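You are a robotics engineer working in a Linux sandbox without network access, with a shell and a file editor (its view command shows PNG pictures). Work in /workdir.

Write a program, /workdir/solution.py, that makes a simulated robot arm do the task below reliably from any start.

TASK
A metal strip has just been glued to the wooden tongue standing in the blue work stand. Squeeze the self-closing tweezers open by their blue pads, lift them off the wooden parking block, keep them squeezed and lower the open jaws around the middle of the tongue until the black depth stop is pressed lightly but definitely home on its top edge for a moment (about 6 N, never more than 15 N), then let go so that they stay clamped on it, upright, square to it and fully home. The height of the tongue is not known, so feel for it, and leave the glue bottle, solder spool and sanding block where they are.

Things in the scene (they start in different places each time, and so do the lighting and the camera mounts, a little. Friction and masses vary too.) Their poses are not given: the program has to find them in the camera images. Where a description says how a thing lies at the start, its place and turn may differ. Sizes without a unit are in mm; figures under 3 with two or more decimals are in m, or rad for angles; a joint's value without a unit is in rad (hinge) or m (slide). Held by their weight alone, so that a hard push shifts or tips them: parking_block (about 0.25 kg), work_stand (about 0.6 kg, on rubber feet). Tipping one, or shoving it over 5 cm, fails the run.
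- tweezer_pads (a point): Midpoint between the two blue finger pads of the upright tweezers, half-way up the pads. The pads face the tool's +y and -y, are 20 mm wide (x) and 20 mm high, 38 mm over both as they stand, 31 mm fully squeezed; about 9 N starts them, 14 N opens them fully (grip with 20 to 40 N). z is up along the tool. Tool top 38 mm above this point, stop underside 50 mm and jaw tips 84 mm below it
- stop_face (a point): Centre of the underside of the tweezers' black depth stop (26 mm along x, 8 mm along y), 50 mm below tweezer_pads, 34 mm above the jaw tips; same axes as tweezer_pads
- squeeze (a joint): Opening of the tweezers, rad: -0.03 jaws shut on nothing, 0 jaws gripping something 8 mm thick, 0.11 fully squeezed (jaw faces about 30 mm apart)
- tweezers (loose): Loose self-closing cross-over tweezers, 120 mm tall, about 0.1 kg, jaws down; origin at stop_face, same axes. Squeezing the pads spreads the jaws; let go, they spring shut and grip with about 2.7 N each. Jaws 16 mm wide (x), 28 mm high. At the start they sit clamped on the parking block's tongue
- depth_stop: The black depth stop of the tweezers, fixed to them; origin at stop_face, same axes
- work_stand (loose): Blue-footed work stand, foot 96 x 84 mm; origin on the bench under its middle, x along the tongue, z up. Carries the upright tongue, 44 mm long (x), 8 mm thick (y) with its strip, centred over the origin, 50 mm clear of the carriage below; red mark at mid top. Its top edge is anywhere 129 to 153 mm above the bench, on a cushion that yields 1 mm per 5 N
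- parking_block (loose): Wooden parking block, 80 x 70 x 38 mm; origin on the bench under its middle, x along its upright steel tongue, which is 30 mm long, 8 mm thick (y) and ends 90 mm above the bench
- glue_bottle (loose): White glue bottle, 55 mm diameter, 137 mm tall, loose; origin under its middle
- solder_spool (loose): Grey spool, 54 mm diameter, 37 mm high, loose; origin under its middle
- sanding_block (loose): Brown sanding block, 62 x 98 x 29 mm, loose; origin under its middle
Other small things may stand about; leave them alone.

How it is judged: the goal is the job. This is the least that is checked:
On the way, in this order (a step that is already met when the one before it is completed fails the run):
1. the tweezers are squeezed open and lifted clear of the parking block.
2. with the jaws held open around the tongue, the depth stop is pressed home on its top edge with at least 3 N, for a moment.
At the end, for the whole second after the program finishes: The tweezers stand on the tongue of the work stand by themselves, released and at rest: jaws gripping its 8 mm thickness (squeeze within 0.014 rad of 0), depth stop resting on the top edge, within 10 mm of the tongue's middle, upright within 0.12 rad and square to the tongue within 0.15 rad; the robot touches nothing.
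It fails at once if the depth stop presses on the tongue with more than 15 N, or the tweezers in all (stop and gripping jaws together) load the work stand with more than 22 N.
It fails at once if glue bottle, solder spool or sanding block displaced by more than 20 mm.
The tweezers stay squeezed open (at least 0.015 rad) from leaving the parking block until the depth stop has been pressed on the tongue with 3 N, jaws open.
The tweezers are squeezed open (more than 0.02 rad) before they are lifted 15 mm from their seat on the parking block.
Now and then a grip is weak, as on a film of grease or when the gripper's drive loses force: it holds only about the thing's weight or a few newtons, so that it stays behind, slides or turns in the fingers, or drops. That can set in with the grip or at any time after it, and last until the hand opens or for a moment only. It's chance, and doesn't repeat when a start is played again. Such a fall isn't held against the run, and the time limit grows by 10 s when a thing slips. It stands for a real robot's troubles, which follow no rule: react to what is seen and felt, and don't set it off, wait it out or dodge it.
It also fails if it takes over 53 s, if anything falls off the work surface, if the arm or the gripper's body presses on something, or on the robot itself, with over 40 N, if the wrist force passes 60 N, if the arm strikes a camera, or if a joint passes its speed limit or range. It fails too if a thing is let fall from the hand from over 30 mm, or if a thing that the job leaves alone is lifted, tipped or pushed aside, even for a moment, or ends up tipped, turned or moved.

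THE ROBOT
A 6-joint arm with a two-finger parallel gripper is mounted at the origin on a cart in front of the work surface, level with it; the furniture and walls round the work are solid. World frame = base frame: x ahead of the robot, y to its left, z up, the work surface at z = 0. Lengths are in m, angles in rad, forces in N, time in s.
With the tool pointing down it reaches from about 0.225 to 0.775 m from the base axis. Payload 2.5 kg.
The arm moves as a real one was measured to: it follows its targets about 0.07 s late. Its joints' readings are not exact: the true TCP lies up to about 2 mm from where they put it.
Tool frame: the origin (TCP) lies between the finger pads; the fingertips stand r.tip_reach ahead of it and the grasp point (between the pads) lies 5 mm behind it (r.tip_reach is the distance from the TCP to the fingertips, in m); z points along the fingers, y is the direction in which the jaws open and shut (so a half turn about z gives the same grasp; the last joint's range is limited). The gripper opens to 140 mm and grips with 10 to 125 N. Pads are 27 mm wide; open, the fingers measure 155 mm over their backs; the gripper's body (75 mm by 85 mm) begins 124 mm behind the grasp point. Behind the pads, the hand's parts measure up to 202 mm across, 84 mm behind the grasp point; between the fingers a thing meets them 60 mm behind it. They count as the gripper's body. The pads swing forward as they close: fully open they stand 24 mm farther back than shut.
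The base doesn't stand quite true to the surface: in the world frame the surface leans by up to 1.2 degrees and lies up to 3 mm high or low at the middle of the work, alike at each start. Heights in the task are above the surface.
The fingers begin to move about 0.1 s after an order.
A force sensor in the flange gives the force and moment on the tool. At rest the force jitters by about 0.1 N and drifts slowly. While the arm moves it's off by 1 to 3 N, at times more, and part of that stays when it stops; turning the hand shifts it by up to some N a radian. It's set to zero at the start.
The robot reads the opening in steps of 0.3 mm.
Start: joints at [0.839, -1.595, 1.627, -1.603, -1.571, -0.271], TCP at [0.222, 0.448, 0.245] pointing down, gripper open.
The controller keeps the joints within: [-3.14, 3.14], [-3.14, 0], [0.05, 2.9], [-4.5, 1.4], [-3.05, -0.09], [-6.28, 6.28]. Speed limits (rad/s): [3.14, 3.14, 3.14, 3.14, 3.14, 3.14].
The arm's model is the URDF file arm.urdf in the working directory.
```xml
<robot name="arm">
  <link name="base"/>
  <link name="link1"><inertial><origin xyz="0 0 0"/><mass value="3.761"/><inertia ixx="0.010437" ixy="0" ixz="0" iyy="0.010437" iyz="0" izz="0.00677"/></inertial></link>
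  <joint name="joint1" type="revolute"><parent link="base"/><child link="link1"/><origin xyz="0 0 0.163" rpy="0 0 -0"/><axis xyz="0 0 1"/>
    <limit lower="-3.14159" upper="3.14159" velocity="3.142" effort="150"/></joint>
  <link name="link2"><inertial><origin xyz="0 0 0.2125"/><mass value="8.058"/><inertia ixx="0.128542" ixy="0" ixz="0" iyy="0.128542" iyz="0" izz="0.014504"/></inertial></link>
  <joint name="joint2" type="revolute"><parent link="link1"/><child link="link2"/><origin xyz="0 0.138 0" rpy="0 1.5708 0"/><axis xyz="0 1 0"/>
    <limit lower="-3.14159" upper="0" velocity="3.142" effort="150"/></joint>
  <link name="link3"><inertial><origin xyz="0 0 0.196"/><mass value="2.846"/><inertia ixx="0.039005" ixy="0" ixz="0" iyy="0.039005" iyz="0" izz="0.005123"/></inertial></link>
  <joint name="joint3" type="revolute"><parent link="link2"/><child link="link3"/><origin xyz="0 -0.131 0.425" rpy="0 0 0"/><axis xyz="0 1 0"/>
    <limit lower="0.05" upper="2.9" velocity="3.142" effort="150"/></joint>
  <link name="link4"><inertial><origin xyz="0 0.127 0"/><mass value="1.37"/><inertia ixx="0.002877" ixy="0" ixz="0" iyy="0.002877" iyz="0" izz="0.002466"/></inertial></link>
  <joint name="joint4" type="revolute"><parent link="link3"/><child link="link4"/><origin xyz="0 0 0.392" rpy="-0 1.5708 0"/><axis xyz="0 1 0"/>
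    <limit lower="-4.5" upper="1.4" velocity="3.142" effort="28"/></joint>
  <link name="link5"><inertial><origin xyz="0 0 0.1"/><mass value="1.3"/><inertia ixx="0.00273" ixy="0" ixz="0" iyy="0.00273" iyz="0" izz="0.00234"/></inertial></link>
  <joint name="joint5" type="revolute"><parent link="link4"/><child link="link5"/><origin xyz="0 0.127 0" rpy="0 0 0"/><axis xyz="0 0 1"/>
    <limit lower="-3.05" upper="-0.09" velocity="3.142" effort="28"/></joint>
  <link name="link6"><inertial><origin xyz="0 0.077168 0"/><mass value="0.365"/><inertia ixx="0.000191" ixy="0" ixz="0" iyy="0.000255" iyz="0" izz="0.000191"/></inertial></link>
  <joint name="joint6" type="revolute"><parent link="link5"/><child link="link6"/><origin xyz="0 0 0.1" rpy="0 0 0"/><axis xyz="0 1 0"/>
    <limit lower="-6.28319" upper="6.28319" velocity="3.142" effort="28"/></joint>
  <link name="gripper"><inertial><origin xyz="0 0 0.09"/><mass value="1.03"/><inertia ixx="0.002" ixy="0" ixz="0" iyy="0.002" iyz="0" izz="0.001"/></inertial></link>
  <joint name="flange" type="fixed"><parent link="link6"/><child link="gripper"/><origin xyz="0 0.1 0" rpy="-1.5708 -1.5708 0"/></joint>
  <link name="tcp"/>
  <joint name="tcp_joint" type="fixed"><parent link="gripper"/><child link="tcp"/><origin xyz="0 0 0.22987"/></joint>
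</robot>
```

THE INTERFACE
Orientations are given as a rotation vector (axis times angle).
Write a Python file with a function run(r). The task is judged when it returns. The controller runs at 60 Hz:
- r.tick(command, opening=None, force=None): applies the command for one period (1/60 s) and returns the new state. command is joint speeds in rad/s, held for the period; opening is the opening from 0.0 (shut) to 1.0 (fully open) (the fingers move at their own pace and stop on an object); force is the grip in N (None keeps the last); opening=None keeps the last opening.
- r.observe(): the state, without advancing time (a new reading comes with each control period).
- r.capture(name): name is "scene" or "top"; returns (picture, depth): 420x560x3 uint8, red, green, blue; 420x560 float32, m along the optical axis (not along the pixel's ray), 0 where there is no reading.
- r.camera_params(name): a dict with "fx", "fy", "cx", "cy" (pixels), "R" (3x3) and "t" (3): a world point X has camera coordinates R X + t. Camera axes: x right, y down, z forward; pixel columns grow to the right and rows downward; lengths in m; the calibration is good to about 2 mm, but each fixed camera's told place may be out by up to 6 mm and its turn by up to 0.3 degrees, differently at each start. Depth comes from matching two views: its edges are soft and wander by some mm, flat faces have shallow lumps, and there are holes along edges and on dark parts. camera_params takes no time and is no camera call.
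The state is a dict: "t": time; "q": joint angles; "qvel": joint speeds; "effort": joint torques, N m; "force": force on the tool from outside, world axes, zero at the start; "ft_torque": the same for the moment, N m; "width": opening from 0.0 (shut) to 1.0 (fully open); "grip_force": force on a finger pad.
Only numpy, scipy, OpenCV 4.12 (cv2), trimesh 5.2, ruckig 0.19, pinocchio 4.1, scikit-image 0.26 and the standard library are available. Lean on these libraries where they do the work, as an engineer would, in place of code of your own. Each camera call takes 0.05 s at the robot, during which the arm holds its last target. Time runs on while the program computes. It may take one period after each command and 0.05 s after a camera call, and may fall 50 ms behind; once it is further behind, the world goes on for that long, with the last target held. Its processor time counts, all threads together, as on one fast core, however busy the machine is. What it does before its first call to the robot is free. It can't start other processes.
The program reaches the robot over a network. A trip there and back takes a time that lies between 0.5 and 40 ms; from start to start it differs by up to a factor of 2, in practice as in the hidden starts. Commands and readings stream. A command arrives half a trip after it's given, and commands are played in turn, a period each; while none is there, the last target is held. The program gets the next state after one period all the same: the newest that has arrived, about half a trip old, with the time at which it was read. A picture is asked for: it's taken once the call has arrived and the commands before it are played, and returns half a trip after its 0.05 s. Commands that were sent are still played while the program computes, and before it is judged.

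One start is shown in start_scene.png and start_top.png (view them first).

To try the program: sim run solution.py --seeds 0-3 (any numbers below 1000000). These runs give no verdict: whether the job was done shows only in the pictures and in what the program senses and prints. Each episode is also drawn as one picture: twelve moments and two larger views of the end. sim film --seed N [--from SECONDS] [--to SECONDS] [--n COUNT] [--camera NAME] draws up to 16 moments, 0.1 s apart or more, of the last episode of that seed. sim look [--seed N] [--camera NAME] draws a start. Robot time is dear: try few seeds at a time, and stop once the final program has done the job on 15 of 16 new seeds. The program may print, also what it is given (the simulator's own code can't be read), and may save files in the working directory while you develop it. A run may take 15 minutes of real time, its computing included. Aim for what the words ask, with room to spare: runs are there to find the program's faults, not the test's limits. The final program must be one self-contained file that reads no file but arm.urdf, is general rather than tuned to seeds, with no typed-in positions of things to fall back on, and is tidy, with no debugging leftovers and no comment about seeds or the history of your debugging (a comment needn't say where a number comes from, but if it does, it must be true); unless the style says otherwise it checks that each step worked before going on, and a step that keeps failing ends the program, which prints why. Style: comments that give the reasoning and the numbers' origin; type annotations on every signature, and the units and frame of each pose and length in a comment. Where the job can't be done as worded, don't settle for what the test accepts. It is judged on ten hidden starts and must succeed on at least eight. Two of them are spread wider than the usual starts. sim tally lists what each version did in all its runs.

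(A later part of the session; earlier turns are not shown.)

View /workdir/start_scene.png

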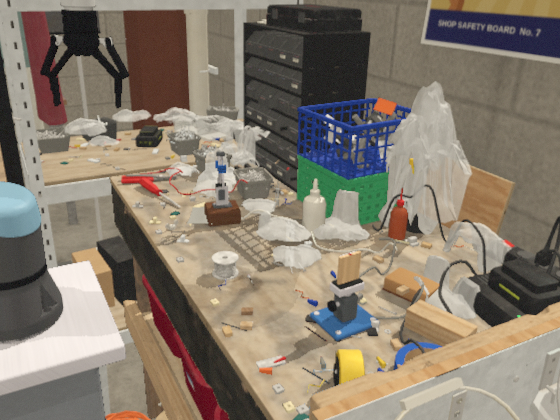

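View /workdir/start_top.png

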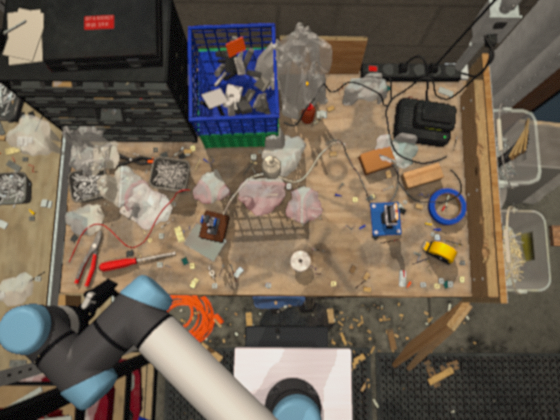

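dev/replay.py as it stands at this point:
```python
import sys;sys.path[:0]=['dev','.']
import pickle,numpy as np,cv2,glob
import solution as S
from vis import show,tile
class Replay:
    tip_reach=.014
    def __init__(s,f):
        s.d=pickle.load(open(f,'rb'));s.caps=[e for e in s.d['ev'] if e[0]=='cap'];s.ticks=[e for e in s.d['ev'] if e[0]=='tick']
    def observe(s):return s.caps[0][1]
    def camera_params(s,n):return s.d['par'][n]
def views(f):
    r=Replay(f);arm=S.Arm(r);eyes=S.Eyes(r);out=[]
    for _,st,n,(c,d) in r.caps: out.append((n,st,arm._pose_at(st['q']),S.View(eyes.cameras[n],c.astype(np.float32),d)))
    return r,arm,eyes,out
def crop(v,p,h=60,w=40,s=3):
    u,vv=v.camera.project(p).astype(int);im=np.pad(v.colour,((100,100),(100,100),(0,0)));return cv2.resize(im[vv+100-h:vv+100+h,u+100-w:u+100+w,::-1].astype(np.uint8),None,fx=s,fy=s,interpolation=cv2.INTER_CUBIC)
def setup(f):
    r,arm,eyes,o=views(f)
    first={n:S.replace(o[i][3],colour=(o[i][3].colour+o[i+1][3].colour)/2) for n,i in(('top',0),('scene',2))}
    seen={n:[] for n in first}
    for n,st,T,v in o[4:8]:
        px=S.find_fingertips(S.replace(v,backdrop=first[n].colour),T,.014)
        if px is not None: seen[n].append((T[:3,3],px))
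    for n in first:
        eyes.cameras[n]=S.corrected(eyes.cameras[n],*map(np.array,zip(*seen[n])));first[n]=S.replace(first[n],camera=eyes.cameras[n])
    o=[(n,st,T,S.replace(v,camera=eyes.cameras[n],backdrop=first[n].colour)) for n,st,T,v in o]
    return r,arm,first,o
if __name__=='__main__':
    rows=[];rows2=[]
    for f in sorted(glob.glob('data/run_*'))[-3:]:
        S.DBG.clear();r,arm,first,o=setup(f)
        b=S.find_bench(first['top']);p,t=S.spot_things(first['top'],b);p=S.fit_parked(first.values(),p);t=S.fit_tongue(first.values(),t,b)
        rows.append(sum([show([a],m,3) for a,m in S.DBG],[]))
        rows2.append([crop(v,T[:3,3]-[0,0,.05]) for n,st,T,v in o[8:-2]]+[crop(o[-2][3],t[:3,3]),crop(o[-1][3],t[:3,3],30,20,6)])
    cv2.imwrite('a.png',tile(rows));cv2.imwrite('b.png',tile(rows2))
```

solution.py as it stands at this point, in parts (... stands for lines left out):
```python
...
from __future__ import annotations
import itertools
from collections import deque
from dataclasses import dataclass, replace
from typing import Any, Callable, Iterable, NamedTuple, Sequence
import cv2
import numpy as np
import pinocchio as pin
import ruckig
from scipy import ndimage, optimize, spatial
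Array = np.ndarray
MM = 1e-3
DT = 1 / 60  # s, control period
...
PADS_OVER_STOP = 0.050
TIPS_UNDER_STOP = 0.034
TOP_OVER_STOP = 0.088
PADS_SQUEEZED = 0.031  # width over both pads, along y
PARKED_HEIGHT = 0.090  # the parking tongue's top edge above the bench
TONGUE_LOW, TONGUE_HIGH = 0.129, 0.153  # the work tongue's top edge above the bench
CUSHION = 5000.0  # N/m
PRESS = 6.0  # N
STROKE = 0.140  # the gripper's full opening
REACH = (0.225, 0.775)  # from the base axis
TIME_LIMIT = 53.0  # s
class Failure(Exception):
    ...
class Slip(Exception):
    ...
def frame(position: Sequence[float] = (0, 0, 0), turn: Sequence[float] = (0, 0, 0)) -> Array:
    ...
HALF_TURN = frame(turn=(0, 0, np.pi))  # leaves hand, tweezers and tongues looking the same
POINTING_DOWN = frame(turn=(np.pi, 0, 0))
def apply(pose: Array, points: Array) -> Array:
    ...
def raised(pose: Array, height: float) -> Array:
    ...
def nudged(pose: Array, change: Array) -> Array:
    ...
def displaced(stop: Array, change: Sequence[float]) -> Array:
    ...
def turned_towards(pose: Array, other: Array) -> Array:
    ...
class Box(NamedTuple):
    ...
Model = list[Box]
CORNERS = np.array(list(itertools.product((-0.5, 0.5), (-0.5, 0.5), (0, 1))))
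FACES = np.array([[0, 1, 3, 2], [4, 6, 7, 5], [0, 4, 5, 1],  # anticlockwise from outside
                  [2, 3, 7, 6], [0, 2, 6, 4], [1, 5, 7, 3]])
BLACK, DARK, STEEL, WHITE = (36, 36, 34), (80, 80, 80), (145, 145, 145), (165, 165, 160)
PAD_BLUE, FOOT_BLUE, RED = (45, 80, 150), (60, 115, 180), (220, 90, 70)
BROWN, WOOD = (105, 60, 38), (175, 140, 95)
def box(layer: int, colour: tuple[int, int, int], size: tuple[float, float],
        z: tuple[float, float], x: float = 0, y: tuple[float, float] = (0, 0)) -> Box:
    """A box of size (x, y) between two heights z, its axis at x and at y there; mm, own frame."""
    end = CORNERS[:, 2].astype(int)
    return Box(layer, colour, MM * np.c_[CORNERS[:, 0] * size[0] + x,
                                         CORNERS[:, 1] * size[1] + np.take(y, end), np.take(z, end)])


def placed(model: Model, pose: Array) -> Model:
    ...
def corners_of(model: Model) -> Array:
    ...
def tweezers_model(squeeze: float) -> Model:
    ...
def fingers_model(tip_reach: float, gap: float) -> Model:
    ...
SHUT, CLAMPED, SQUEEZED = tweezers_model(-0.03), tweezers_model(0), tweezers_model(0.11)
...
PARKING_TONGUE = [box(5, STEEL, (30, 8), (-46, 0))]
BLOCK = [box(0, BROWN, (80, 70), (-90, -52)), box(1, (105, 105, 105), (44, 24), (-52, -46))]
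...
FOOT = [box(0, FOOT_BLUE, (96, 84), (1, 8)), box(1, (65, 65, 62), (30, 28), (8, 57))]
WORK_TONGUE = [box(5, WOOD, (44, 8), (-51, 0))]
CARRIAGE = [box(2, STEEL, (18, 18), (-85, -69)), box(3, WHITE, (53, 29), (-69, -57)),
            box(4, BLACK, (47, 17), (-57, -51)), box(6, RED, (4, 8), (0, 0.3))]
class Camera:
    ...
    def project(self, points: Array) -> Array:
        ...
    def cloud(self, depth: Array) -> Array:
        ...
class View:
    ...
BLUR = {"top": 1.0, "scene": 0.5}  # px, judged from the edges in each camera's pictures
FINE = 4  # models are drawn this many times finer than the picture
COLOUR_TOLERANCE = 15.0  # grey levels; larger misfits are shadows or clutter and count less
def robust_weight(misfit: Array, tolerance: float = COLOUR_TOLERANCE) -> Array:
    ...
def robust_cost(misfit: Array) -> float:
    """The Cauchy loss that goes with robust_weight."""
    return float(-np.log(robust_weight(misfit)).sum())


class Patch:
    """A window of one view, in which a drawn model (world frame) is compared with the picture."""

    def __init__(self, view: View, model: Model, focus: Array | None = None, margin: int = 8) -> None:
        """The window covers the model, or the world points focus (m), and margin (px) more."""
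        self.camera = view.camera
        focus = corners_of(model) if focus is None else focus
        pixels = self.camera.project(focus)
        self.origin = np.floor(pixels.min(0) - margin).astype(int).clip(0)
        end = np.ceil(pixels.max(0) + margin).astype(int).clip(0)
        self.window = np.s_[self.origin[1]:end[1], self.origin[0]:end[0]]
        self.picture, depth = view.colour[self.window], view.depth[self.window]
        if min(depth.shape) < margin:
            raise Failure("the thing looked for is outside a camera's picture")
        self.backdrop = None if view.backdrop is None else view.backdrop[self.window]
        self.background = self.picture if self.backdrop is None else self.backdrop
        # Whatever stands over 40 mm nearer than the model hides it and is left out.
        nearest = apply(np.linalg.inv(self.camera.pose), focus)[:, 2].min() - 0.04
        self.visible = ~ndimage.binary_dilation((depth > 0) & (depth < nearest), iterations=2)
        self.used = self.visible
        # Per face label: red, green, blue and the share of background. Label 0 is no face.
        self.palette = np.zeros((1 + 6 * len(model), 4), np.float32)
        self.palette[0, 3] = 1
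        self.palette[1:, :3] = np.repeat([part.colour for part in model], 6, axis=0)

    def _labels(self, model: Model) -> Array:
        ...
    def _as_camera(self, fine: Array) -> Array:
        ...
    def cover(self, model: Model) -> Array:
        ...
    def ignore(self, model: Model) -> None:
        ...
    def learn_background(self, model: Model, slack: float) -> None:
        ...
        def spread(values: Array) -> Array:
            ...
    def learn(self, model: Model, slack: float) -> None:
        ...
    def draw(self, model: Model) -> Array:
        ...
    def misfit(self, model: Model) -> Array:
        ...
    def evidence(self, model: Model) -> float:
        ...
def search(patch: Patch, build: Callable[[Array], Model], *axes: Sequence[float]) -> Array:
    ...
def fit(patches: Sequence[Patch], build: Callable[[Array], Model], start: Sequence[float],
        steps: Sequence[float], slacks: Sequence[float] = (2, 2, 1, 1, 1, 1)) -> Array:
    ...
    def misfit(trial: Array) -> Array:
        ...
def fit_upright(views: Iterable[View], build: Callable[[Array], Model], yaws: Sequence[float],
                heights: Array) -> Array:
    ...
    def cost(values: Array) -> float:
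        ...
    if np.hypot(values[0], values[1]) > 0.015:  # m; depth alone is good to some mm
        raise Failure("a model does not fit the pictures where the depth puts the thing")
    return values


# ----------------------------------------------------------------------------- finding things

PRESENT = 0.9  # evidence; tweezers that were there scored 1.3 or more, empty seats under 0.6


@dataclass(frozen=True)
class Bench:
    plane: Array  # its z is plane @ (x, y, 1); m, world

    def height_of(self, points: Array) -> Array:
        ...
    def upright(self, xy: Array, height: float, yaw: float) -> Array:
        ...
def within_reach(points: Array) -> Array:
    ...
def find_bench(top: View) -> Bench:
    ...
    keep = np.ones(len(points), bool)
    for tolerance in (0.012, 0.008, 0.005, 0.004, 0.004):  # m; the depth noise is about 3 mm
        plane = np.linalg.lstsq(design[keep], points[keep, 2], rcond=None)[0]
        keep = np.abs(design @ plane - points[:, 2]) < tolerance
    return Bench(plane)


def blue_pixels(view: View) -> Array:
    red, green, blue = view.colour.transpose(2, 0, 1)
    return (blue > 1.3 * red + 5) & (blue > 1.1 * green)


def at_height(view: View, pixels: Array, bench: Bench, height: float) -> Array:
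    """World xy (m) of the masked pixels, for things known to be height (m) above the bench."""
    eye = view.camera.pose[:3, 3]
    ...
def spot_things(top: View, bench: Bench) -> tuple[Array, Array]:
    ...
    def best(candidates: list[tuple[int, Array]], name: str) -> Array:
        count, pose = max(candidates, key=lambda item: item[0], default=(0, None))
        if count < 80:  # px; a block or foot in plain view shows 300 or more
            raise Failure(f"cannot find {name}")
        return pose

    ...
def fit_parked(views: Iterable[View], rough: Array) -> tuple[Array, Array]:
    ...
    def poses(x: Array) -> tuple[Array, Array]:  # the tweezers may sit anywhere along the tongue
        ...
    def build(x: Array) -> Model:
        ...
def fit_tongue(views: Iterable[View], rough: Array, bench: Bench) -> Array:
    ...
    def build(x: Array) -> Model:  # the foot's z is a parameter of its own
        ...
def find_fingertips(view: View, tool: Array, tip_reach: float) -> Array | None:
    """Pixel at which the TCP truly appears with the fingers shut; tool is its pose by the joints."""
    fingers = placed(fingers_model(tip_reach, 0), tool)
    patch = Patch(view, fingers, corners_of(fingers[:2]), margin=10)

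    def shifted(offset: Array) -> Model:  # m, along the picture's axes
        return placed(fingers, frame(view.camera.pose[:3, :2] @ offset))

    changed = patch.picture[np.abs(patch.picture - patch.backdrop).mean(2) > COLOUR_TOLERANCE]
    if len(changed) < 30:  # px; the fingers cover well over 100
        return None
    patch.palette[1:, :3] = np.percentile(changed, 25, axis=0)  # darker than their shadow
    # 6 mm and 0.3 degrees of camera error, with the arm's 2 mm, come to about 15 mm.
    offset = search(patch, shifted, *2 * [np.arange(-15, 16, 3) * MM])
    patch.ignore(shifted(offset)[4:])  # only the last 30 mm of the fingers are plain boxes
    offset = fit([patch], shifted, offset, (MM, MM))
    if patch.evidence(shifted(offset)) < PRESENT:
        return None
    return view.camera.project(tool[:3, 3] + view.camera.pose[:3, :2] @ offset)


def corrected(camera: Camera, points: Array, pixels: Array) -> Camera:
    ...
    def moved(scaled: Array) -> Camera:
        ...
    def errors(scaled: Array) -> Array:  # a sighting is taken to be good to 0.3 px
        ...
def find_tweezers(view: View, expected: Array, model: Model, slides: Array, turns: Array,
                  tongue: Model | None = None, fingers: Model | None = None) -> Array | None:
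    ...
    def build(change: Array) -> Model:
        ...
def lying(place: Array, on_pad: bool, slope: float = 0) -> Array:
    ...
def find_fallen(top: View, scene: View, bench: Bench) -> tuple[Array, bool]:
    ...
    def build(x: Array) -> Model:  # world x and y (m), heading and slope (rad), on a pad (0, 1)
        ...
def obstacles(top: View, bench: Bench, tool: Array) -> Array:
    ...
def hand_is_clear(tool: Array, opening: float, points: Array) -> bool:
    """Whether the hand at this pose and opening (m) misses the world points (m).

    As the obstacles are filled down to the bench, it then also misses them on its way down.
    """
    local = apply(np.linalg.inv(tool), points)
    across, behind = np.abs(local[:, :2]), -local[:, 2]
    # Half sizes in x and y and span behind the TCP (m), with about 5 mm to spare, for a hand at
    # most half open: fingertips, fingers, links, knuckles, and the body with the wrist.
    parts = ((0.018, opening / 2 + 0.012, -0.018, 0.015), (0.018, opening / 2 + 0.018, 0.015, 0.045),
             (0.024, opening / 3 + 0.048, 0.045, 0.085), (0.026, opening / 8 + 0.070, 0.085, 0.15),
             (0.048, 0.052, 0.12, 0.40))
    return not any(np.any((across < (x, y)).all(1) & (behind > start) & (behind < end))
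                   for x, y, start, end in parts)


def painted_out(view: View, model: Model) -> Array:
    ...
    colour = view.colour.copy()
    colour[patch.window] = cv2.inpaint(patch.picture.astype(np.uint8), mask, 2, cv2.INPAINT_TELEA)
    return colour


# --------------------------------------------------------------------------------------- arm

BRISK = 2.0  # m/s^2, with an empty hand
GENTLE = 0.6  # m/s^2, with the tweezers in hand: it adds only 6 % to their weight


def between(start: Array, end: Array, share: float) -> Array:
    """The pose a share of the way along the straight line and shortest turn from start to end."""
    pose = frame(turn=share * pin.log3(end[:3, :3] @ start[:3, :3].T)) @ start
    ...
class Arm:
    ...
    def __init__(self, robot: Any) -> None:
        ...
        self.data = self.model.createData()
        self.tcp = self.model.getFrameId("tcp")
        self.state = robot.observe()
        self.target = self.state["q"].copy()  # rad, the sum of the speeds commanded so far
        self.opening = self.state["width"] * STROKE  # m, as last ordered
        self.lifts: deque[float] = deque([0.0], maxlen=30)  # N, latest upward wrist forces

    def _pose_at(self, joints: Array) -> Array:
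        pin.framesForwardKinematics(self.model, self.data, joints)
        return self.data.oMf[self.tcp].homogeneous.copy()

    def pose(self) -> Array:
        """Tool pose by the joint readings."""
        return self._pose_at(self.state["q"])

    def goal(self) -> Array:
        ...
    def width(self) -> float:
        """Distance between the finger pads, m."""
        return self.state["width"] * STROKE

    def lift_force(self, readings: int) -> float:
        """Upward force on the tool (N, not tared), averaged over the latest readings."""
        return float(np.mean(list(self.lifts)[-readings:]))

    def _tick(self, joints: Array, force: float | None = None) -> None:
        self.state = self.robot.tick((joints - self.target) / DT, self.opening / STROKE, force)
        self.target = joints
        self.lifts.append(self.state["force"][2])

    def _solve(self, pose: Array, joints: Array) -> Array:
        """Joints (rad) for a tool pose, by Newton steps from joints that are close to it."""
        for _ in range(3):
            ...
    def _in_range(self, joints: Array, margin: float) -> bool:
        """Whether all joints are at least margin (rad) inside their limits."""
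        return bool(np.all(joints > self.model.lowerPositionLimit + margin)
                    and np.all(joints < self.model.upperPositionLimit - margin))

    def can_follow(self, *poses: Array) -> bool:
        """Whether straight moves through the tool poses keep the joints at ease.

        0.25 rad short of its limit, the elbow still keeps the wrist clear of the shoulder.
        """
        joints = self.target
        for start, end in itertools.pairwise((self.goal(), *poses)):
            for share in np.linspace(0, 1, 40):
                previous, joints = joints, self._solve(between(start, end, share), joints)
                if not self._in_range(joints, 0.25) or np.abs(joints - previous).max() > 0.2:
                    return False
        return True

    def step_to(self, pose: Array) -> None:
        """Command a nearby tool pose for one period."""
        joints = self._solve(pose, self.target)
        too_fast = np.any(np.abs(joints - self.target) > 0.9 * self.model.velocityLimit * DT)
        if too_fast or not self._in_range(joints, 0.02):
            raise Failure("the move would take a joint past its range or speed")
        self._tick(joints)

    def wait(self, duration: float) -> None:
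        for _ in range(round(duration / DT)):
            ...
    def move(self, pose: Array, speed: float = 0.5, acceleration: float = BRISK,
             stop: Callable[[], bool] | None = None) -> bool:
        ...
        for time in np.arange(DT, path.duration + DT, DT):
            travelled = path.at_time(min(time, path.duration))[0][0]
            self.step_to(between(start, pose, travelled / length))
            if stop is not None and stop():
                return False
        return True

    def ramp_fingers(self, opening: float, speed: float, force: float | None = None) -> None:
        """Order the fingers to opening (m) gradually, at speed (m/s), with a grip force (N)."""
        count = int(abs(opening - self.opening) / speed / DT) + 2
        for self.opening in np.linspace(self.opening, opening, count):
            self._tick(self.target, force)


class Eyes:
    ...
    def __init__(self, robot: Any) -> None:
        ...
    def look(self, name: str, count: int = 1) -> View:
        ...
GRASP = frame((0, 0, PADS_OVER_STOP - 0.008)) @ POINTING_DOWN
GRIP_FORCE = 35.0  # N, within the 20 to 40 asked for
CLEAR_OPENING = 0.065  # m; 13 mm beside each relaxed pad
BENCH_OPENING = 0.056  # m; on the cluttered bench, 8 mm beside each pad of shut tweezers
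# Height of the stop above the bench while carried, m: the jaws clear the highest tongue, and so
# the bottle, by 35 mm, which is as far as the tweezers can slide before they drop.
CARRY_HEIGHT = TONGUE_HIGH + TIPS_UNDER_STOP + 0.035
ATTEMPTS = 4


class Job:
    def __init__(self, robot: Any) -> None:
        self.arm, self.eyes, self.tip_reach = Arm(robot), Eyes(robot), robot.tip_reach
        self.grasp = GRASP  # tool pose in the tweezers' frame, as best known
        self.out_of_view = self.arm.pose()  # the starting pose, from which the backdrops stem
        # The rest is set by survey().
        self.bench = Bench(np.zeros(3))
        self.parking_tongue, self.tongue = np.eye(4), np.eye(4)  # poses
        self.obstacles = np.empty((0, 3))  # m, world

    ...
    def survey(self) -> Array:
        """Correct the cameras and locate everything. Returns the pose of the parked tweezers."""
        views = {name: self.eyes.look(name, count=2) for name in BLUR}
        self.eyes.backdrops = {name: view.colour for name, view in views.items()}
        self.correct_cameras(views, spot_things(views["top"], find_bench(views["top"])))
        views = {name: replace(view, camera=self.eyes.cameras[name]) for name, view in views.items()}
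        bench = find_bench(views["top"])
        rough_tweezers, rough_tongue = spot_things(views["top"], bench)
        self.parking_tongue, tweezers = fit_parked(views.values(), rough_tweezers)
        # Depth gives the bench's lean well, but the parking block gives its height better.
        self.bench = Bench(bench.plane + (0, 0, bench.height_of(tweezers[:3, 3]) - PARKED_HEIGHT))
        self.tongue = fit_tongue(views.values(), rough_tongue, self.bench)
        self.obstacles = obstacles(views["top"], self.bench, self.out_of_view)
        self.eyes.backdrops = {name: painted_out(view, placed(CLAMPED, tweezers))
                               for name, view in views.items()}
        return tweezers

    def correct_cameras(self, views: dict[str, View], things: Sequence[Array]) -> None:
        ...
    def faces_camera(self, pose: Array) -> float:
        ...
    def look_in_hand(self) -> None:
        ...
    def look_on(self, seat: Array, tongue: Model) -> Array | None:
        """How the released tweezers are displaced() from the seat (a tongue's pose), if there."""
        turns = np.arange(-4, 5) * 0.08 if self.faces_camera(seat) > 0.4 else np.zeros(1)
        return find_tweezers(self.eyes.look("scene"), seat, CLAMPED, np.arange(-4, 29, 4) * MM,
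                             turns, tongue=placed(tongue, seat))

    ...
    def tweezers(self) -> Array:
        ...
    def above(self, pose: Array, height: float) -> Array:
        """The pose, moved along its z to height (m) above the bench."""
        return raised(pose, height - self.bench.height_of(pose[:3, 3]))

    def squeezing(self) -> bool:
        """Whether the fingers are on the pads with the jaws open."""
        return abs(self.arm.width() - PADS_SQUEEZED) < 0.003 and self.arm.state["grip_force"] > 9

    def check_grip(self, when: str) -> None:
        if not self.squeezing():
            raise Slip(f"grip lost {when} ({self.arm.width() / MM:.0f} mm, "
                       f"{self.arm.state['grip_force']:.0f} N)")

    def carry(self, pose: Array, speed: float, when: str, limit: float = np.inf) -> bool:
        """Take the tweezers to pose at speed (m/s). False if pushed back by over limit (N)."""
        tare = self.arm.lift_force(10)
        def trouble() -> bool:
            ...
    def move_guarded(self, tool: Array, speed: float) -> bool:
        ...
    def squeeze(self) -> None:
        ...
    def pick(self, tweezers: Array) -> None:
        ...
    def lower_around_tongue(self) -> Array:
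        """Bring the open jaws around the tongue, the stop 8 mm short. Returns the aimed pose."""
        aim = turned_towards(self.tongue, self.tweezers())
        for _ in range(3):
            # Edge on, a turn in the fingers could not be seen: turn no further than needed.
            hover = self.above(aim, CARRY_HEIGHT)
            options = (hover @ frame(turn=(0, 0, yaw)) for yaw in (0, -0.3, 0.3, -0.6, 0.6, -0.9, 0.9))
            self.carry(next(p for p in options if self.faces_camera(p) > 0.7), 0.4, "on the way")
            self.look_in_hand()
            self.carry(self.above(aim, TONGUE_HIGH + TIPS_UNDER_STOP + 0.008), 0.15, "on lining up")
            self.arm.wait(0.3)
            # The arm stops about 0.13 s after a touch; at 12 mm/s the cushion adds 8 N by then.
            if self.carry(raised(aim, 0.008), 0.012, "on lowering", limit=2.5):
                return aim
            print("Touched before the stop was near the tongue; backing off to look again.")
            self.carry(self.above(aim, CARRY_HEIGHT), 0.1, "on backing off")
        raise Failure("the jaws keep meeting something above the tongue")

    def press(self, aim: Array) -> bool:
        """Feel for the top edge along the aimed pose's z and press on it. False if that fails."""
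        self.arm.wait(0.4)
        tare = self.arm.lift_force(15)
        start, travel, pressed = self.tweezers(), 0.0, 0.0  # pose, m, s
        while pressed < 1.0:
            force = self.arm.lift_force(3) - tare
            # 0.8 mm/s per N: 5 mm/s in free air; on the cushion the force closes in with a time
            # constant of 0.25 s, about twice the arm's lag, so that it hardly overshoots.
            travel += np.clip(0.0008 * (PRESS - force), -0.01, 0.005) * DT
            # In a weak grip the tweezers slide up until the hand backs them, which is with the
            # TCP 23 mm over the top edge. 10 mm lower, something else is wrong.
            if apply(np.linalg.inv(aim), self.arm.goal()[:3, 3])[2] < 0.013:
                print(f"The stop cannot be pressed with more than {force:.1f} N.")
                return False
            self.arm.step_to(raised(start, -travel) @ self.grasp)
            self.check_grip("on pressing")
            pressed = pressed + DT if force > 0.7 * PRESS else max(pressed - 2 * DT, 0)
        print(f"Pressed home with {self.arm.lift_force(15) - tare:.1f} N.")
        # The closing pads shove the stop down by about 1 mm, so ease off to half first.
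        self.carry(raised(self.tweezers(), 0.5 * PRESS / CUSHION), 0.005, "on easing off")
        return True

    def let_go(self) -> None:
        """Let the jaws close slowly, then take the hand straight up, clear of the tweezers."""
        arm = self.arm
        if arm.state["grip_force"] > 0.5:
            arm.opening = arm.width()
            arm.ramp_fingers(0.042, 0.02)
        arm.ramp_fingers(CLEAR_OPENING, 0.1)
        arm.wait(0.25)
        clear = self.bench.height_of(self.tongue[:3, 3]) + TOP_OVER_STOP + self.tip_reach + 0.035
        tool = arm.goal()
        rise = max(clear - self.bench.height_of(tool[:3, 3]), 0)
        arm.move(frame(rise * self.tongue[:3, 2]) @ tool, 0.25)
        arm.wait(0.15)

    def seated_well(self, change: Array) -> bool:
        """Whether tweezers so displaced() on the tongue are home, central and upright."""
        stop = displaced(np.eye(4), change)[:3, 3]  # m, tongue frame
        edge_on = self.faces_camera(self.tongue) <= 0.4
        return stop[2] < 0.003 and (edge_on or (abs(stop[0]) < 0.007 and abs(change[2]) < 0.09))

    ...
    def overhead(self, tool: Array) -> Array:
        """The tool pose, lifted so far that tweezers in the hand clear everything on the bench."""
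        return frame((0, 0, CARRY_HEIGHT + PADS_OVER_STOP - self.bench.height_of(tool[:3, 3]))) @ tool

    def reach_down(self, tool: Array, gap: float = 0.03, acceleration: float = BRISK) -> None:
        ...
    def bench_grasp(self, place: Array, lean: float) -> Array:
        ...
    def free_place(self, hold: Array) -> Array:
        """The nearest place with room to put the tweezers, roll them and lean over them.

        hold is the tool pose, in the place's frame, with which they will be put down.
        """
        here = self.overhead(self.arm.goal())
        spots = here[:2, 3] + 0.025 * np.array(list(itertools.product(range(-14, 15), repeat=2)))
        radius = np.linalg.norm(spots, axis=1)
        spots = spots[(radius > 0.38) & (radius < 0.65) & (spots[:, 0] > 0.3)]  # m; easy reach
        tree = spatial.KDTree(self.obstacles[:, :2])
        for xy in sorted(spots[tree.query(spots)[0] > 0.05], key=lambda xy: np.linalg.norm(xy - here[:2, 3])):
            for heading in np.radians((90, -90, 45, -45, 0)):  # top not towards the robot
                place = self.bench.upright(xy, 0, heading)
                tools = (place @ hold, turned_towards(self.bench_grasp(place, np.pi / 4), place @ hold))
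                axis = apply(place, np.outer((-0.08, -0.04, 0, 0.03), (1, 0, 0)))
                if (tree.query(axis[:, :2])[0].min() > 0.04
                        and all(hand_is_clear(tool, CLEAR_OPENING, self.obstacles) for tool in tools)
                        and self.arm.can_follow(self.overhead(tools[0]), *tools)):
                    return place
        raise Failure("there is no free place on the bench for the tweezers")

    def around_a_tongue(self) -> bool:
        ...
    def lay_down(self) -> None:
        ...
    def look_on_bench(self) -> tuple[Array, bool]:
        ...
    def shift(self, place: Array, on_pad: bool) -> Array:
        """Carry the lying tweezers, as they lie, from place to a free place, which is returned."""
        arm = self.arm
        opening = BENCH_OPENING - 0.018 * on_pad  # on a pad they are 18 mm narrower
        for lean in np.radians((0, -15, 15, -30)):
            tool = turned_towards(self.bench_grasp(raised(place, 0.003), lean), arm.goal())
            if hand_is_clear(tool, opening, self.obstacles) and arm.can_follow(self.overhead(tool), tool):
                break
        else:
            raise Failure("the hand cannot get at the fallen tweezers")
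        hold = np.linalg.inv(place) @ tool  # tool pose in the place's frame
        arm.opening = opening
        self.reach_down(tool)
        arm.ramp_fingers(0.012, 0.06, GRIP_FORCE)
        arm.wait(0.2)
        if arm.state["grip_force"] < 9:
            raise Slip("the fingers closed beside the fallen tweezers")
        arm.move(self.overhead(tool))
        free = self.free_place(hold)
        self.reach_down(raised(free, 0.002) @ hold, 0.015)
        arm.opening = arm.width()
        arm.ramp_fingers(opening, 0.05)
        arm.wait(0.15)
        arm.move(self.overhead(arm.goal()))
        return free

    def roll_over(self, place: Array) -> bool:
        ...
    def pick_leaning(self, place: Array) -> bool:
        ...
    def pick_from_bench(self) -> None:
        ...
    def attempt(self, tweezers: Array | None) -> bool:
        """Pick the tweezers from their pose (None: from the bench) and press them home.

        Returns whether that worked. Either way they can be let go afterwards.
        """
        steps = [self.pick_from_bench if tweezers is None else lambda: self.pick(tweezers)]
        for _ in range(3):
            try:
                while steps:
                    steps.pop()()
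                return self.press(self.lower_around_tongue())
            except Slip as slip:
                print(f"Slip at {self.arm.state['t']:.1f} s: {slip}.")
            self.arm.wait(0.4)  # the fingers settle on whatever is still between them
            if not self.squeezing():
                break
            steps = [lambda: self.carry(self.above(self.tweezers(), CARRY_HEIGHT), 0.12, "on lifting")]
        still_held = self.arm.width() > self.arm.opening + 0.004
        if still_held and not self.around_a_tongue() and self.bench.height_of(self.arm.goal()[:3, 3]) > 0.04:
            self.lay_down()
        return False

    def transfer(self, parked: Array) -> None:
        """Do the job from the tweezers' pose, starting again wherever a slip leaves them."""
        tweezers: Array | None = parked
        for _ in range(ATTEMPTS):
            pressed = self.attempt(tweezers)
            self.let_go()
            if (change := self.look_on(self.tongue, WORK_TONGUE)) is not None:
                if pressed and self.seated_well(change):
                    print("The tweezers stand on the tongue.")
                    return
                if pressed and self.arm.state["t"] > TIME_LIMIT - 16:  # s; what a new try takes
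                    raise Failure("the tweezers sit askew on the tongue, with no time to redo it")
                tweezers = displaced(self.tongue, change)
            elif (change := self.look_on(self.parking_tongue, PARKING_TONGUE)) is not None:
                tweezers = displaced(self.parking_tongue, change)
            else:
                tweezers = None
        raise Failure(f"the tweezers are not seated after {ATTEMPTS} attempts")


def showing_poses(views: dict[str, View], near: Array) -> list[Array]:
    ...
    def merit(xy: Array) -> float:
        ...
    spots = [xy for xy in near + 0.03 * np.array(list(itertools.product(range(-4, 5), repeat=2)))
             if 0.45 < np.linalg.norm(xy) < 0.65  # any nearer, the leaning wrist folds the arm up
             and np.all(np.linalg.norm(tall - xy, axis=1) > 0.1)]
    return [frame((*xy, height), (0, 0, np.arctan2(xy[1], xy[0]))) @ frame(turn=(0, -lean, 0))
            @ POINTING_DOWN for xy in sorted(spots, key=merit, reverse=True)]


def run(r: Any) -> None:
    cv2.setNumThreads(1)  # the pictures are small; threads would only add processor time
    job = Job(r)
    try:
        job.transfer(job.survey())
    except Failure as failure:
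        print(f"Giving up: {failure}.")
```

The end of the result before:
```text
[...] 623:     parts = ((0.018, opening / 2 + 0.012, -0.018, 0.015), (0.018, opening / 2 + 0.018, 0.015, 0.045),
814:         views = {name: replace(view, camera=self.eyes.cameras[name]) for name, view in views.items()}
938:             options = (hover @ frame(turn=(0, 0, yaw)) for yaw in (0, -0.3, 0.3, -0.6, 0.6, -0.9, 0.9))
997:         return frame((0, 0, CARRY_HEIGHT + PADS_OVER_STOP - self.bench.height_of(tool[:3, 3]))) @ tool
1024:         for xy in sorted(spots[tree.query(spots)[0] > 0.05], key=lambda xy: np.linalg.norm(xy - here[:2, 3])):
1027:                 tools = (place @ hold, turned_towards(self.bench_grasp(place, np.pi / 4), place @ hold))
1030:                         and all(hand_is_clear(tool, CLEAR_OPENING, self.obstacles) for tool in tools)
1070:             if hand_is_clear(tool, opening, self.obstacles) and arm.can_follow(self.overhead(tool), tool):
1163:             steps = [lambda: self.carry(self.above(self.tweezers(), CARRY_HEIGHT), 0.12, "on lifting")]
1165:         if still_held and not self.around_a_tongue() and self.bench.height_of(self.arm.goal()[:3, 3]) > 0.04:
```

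```bash
cd /workdir; python3 - <<'E'
import pickle,glob,numpy as np
np.set_printoptions(precision=1,suppress=True,linewidth=220)
for f in sorted(glob.glob('data/run_*'))[3:11]:
    T=[e for e in pickle.load(open(f,'rb'))['ev'] if e[0]=='tick']
    w=np.array([e[1]['width']*140 for e in T]);F=np.array([e[1]['force'] for e in T]);g=np.array([e[1]['grip_force'] for e in T])
    i=np.flatnonzero(g>.5)[-1];base=F[i+8:i+25].mean(0)-[0,0,1]
    print((F[i-56:i-8:6,2]-base[2]),F[i-8:i+4,2]-base[2],'g',g[i-5:i+2])
    j=np.flatnonzero(g>.5)[0];b=F[j-20:j-5].mean(0);print('   lateral on closing',np.abs(np.array([np.convolve(F[j-3:j+30,k]-b[k],np.ones(3)/3,'valid') for k in(0,1)])).max(1))
E
```

```text
[5.6 5.4 5.5 5.8 4.7 3.3 3.4 4.6] [5.9 6.3 7.  7.7 7.6 7.8 7.9 8.3 6.  2.1 0.3 0.8] g [10.5  9.9  9.2  8.4  6.4  2.6  0.1]
   lateral on closing [0.3 0.8]
[6.6 6.4 6.5 6.2 4.8 4.1 4.4 6.1] [8.1 8.6 8.1 8.6 8.9 8.2 5.4 3.5 1.2 0.7 0.8 1.2] g [8.9 8.3 4.8 2.4 0.9 0.5 0.3]
   lateral on closing [0.6 0.3]
[5.5 5.7 5.5 5.4 4.1 3.9 3.5 5.2] [7.  6.8 7.2 7.5 7.8 8.3 8.  8.1 6.2 1.9 1.3 1.1] g [9.7 9.2 8.6 7.9 4.4 2.7 0.3]
   lateral on closing [0.3 0.9]
[5.7 5.6 5.4 5.4 4.5 3.6 3.4 5.3] [7.1 7.4 7.4 8.1 8.2 8.1 8.1 7.9 4.9 0.7 0.5 0.8] g [9.5 8.9 8.3 7.7 5.2 2.  0. ]
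   lateral on closing [0.8 1.4]
[5.5 5.6 5.4 5.8 4.3 3.1 3.3 5.1] [6.5 6.9 7.4 7.7 7.8 7.8 8.2 3.4 1.4 1.6 0.9 0.6] g [10.   9.4  8.5  5.7  0.9  0.6  0.4]
   lateral on closing [0.8 0.6]
[6.9 6.6 6.7 6.4 5.1 4.5 4.7 6.5] [8.1 8.4 8.8 8.5 8.4 7.3 6.3 3.2 2.8 1.7 1.6 1.1] g [8.9 3.9 3.  2.6 0.9 0.5 0.3]
   lateral on closing [0.5 1.8]
[7.  6.8 7.  7.1 6.3 5.1 4.5 6.8] [8.2 8.4 8.4 8.6 9.1 9.1 9.2 9.1 4.  1.4 1.  0.7] g [9.4 8.9 8.2 7.4 6.4 0.9 0.2]
   lateral on closing [0.8 2. ]
[5.6 5.8 5.3 5.3 4.6 3.6 3.4 5.4] [6.9 7.4 7.8 7.5 8.1 8.2 8.5 8.5 7.3 2.2 1.3 0.9] g [9.9 9.4 8.8 8.2 7.3 3.5 0. ]
   lateral on closing [0.5 0.8]
```

```bash
cd /workdir; python3 - <<'E'
s=open('solution.py').read()
def rep(a,b):
    global s
    assert a in s,a
    s=s.replace(a,b)
rep('''        # The closing pads shove the stop down by about 1 mm, so ease off to half first.
        self.carry(raised(self.tweezers(), 0.5 * PRESS / CUSHION), 0.005, "on easing off")
''','''        # Half the force keeps the stop home, and leaves the cushion less to spring back with.
        self.carry(raised(self.tweezers(), 0.5 * PRESS / CUSHION), 0.005, "on easing off")
        self.arm.wait(0.25)
''')
rep('''            arm.opening = arm.width()
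            arm.ramp_fingers(0.042, 0.02)
''','''            # As the pads spread they shove the stop down by about 1 mm; the hand gives way.
            load = arm.lift_force(6)
            for opening in np.arange(arm.width(), 0.042, 0.01 * DT):  # m, at 10 mm/s
                arm.opening = opening
                give = YIELD * max(arm.lift_force(3) - load, 0) * DT
                arm.step_to(frame((0, 0, give)) @ arm.goal())
''')
rep('''            # 0.8 mm/s per N: 5 mm/s in free air; on the cushion the force closes in with a time
            # constant of 0.25 s, about twice the arm's lag, so that it hardly overshoots.
            travel += np.clip(0.0008 * (PRESS - force), -0.01, 0.005) * DT
''','''            travel += np.clip(YIELD * (PRESS - force), -0.01, 0.005) * DT
''')
rep('''ATTEMPTS = 4
''','''# Speed per N of force error, m/s: 5 mm/s while feeling in free air. On the cushion the force then
# closes in with a time constant of 0.25 s, about twice the arm's lag, so it hardly overshoots.
YIELD = 0.0008
ATTEMPTS = 4
''')
rep('''        return stop[2] < 0.003 and (edge_on or (abs(stop[0]) < 0.007 and abs(change[2]) < 0.09))
''','''        return stop[2] < 0.003 and abs(stop[0]) < 0.007 and abs(change[2]) < 0.09
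''')
rep('''        edge_on = self.faces_camera(self.tongue) <= 0.4
''','''        if self.faces_camera(self.tongue) <= EDGE_ON:  # only the height shows, and less exactly
            return stop[2] < 0.006
''')
rep("self.faces_camera(seat) > 0.4","self.faces_camera(seat) > EDGE_ON")
rep("YIELD = 0.0008\n","YIELD = 0.0008\nEDGE_ON = 0.4  # faces_camera() below which a turn of the tweezers on a tongue cannot be judged\n")
rep("TIME_LIMIT - 16:  # s; what a new try takes","TIME_LIMIT - 19:  # s; a new try fits in that")
rep("PRESENT = 0.9  # evidence; tweezers that were there scored 1.3 or more, empty seats under 0.6","PRESENT = 0.9  # least Patch.evidence() that counts: about half that of a thing seen plainly")
rep("shows 300 or more","shows some hundreds")
rep("0.25 rad short of its limit, the elbow still keeps the wrist clear of the shoulder.","With the elbow 0.25 rad short of its limit, the wrist is still 0.2 m from the shoulder.")
rep("# The arm stops about 0.13 s after a touch; at 12 mm/s the cushion adds 8 N by then.","# Lag, network and averaging come to about 0.13 s, in which 12 mm/s adds only 8 N.")
rep('''        """Command a nearby tool pose for one period."""
        joints = self._solve(pose, self.target)
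        too_fast = np.any(np.abs(joints - self.target) > 0.9 * self.model.velocityLimit * DT)
        if too_fast or not self._in_range(joints, 0.02):
            raise Failure("the move would take a joint past its range or speed")
        self._tick(joints)

    def wait(self, duration: float) -> None:
''','''        """Command a nearby tool pose in one period, or in more if a joint would be too fast."""
        joints = self._solve(pose, self.target)
        periods = np.max(np.abs(joints - self.target) / (0.8 * self.model.velocityLimit * DT))
        if periods > 4 or not self._in_range(joints, 0.02):
            raise Failure("the move leaves the arm's range")
        for waypoint in np.linspace(self.target, joints, int(periods) + 2)[1:]:
            self._tick(waypoint)

    def wait(self, duration: float) -> None:
        """Hold still for duration (s), reading the sensors."""
''')
rep('''        for self.opening in np.linspace(self.opening, opening, count):
''','''        for order in np.linspace(self.opening, opening, count):
            self.opening = order
''')
rep('''        steps = [self.pick_from_bench if tweezers is None else lambda: self.pick(tweezers)]
        for _ in range(3):
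            try:
                while steps:
                    steps.pop()()
''','''        for resumed in range(3):
            try:
                if resumed:  # the grip gave way for a moment only
                    self.carry(self.above(self.tweezers(), CARRY_HEIGHT), 0.12, "on lifting")
                elif tweezers is None:
                    self.pick_from_bench()
                else:
                    self.pick(tweezers)
''')
rep('''            steps = [lambda: self.carry(self.above(self.tweezers(), CARRY_HEIGHT), 0.12, "on lifting")]
''','')
rep('''        if still_held and not self.around_a_tongue() and self.bench.height_of(self.arm.goal()[:3, 3]) > 0.04:
''','''        aloft = self.bench.height_of(self.arm.goal()[:3, 3]) > 0.04
        if still_held and aloft and not self.around_a_tongue():
''')
rep('''                    print("The tweezers stand on the tongue.")
''','''                    x, _, z = displaced(np.eye(4), change)[:3, 3] / MM
                    print(f"The tweezers stand on the tongue, seen {x:.1f} mm from its middle, "
                          f"{z:.1f} mm over its edge and leaning {change[2]:.2f} rad.")
''')
rep('''def blue_pixels(view: View) -> Array:
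''','''def blue_pixels(view: View) -> Array:
    """Mask of the pixels coloured like the pads or the stand's foot."""
''')
rep('''    def check_grip(self, when: str) -> None:
''','''    def check_grip(self, when: str) -> None:
        """Raise Slip, naming the step in when, unless the tweezers are held open."""
''')
rep('''class Job:
''','''class Job:
    """The steps of the job, and what is known about the scene."""

''')
rep('''def run(r: Any) -> None:
''','''def run(r: Any) -> None:
    """Do the job with the robot r, or say why it could not be done."""
''')
rep('''    def _pose_at(self, joints: Array) -> Array:
''','''    def _pose_at(self, joints: Array) -> Array:
        """Tool pose at the given joints (rad)."""
''')
rep('''force: float | None = None) -> None:
        self.state =''','''force: float | None = None) -> None:
        """One period towards joints (rad), with the current opening and a new grip force (N)."""
        self.state =''')
rep('''    return Box(layer, colour, MM * np.c_[CORNERS[:, 0] * size[0] + x,
                                         CORNERS[:, 1] * size[1] + np.take(y, end), np.take(z, end)])''','''    across = CORNERS[:, :2] * size + np.c_[np.full(8, x), np.take(y, end)]
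    return Box(layer, colour, MM * np.c_[across, np.take(z, end)])''')
rep("focus: Array | None = None, margin: int = 8) -> None:","focus: Array | None = None,\n                 margin: int = 8) -> None:")
rep("Pixel at which the TCP truly appears with the fingers shut; tool is its pose by the joints.","Pixel at which the TCP of the shut hand truly appears; tool is its pose by the joints.")
rep('''    parts = ((0.018, opening / 2 + 0.012, -0.018, 0.015), (0.018, opening / 2 + 0.018, 0.015, 0.045),
             (0.024, opening / 3 + 0.048, 0.045, 0.085), (0.026, opening / 8 + 0.070, 0.085, 0.15),
''','''    parts = ((0.018, opening / 2 + 0.012, -0.018, 0.015),
             (0.018, opening / 2 + 0.018, 0.015, 0.045),
             (0.024, opening / 3 + 0.048, 0.045, 0.085),
             (0.026, opening / 8 + 0.070, 0.085, 0.15),
''')
rep("views = {name: replace(view, camera=self.eyes.cameras[name]) for name, view in views.items()}","views = {name: replace(views[name], camera=self.eyes.cameras[name]) for name in views}")
rep("options = (hover @ frame(turn=(0, 0, yaw)) for yaw in (0, -0.3, 0.3, -0.6, 0.6, -0.9, 0.9))","options = (hover @ frame(turn=(0, 0, 0.3 * n)) for n in (0, -1, 1, -2, 2, -3, 3))")
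rep('''        return frame((0, 0, CARRY_HEIGHT + PADS_OVER_STOP - self.bench.height_of(tool[:3, 3]))) @ tool''','''        rise = CARRY_HEIGHT + PADS_OVER_STOP - self.bench.height_of(tool[:3, 3])
        return frame((0, 0, rise)) @ tool''')
a=s.index("        here = self.overhead(self.arm.goal())\n        spots");b=s.index('        raise Failure("there is no free place')
s=s[:a]+'''        here = self.arm.goal()[:2, 3]
        spots = here + 0.025 * np.array(list(itertools.product(range(-14, 15), repeat=2)))
        radius = np.linalg.norm(spots, axis=1)
        easy_reach = (radius > 0.38) & (radius < 0.65) & (spots[:, 0] > 0.3)  # m, world
        tree = spatial.KDTree(self.obstacles[:, :2])
        spots = spots[easy_reach & (tree.query(spots)[0] > 0.05)]
        for xy in sorted(spots, key=lambda xy: np.linalg.norm(xy - here)):
            for heading in np.radians((90, -90, 45, -45, 0)):  # their top not towards the robot
                place = self.bench.upright(xy, 0, heading)
                put = place @ hold
                take = turned_towards(self.bench_grasp(place, np.pi / 4), put)
                axis = apply(place, np.outer((-0.08, -0.04, 0, 0.03), (1, 0, 0)))  # jaws to top
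                if (tree.query(axis[:, :2])[0].min() > 0.04
                        and hand_is_clear(put, CLEAR_OPENING, self.obstacles)
                        and hand_is_clear(take, CLEAR_OPENING, self.obstacles)
                        and self.arm.can_follow(self.overhead(put), put, take)):
                    return place
'''+s[b:]
rep("            if hand_is_clear(tool, opening, self.obstacles) and arm.can_follow(self.overhead(tool), tool):","            if (hand_is_clear(tool, opening, self.obstacles)\n                    and arm.can_follow(self.overhead(tool), tool)):")
rep("        self.reach_down(raised(free, 0.002) @ hold, 0.015)","        self.reach_down(raised(free, 0.002) @ hold, 0.015, 2 * GENTLE)")
rep("        arm.move(self.overhead(tool))\n        free","        arm.move(self.overhead(tool), acceleration=2 * GENTLE)\n        free")
rep("BRISK = 2.0  # m/s^2, with an empty hand","BRISK = 2.0  # m/s^2, with an empty hand")
import re
s=re.sub(r'\n{4,}','\n\n\n',s)
open('solution.py','w').write(s)
E
awk 'length>100' solution.py; grep -n "DBG\|print(" solution.py; python3 -m pyflakes solution.py 2>&1 | head -3; python3 -c "import solution"; 
cat > dev/inj.sh <<'E'
cd /workdir; (cat solution.py dev/rec.py; echo "MODES=$2"; cat dev/inject.py) > dev/inj_run.py; sim run dev/inj_run.py --seeds $1 | grep -v '^seed.*drawn'
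E
sh dev/inj.sh 9 "[('drop',(2.55,2.6))]";  sh dev/inj.sh 0-2 "[('drop',(2.1,2.7))]"
```

```text
878:            print("The tweezers are felt in the hand but not seen; going on by feel.")
962:            print("Touched before the stop was near the tongue; backing off to look again.")
977:                print(f"The stop cannot be pressed with more than {force:.1f} N.")
982:        print(f"Pressed home with {self.arm.lift_force(15) - tare:.1f} N.")
1187:                print(f"Slip at {self.arm.state['t']:.1f} s: {slip}.")
1206:                    print(f"The tweezers stand on the tongue, seen {x:.1f} mm from its middle, "
1252:        print(f"Giving up: {failure}.")
seed 9: stopped at 53.00 s: out of time (53.0 s, 5.42 s of it while the program computed)
  peaks (forces smoothed over 0.04 s; joint_speed as a share of its limit): {'wrist_N': 7.71, 'joint_speed': 0.71}
  printed:
    INJECT drop 11.49
    Slip at 12.6 s: grip lost on the way (23 mm, 0 N).
1 run
seed 0: ran (48.33 s, 4.67 s of it while the program computed)
  peaks (forces smoothed over 0.04 s; joint_speed as a share of its limit): {'wrist_N': 32.48, 'joint_speed': 0.75}
  printed:
    INJECT drop 11.41
    Slip at 12.3 s: grip lost on the way (23 mm, 0 N).
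    Pressed home with 5.8 N.
    The tweezers stand on the tongue, seen -3.5 mm from its middle, 1.0 mm over its edge and leaning 0.05 rad.
    saved data/run_1799216110.551.pkl
seed 1: ran (51.5 s, 4.01 s of it while the program computed)
  peaks (forces smoothed over 0.04 s; joint_speed as a share of its limit): {'wrist_N': 14.99, 'joint_speed': 0.56}
  printed:
    INJECT drop 10.96
    Slip at 11.9 s: grip lost on the way (23 mm, 0 N).
    Pressed home with 5.8 N.
    The tweezers stand on the tongue, seen -2.7 mm from its middle, 1.6 mm over its edge and leaning 0.01 rad.
    saved data/run_1799216109.164.pkl
seed 2: ran (17.55 s, 2.85 s of it while the program computed)
  peaks (forces smoothed over 0.04 s; joint_speed as a share of its limit): {'wrist_N': 2.55, 'joint_speed': 0.39}
  printed:
    INJECT drop 10.24
    Slip at 11.2 s: grip lost on the way (23 mm, 0 N).
    Giving up: the hand cannot get at the fallen tweezers.
    saved data/run_1799216072.563.pkl
3 run
```

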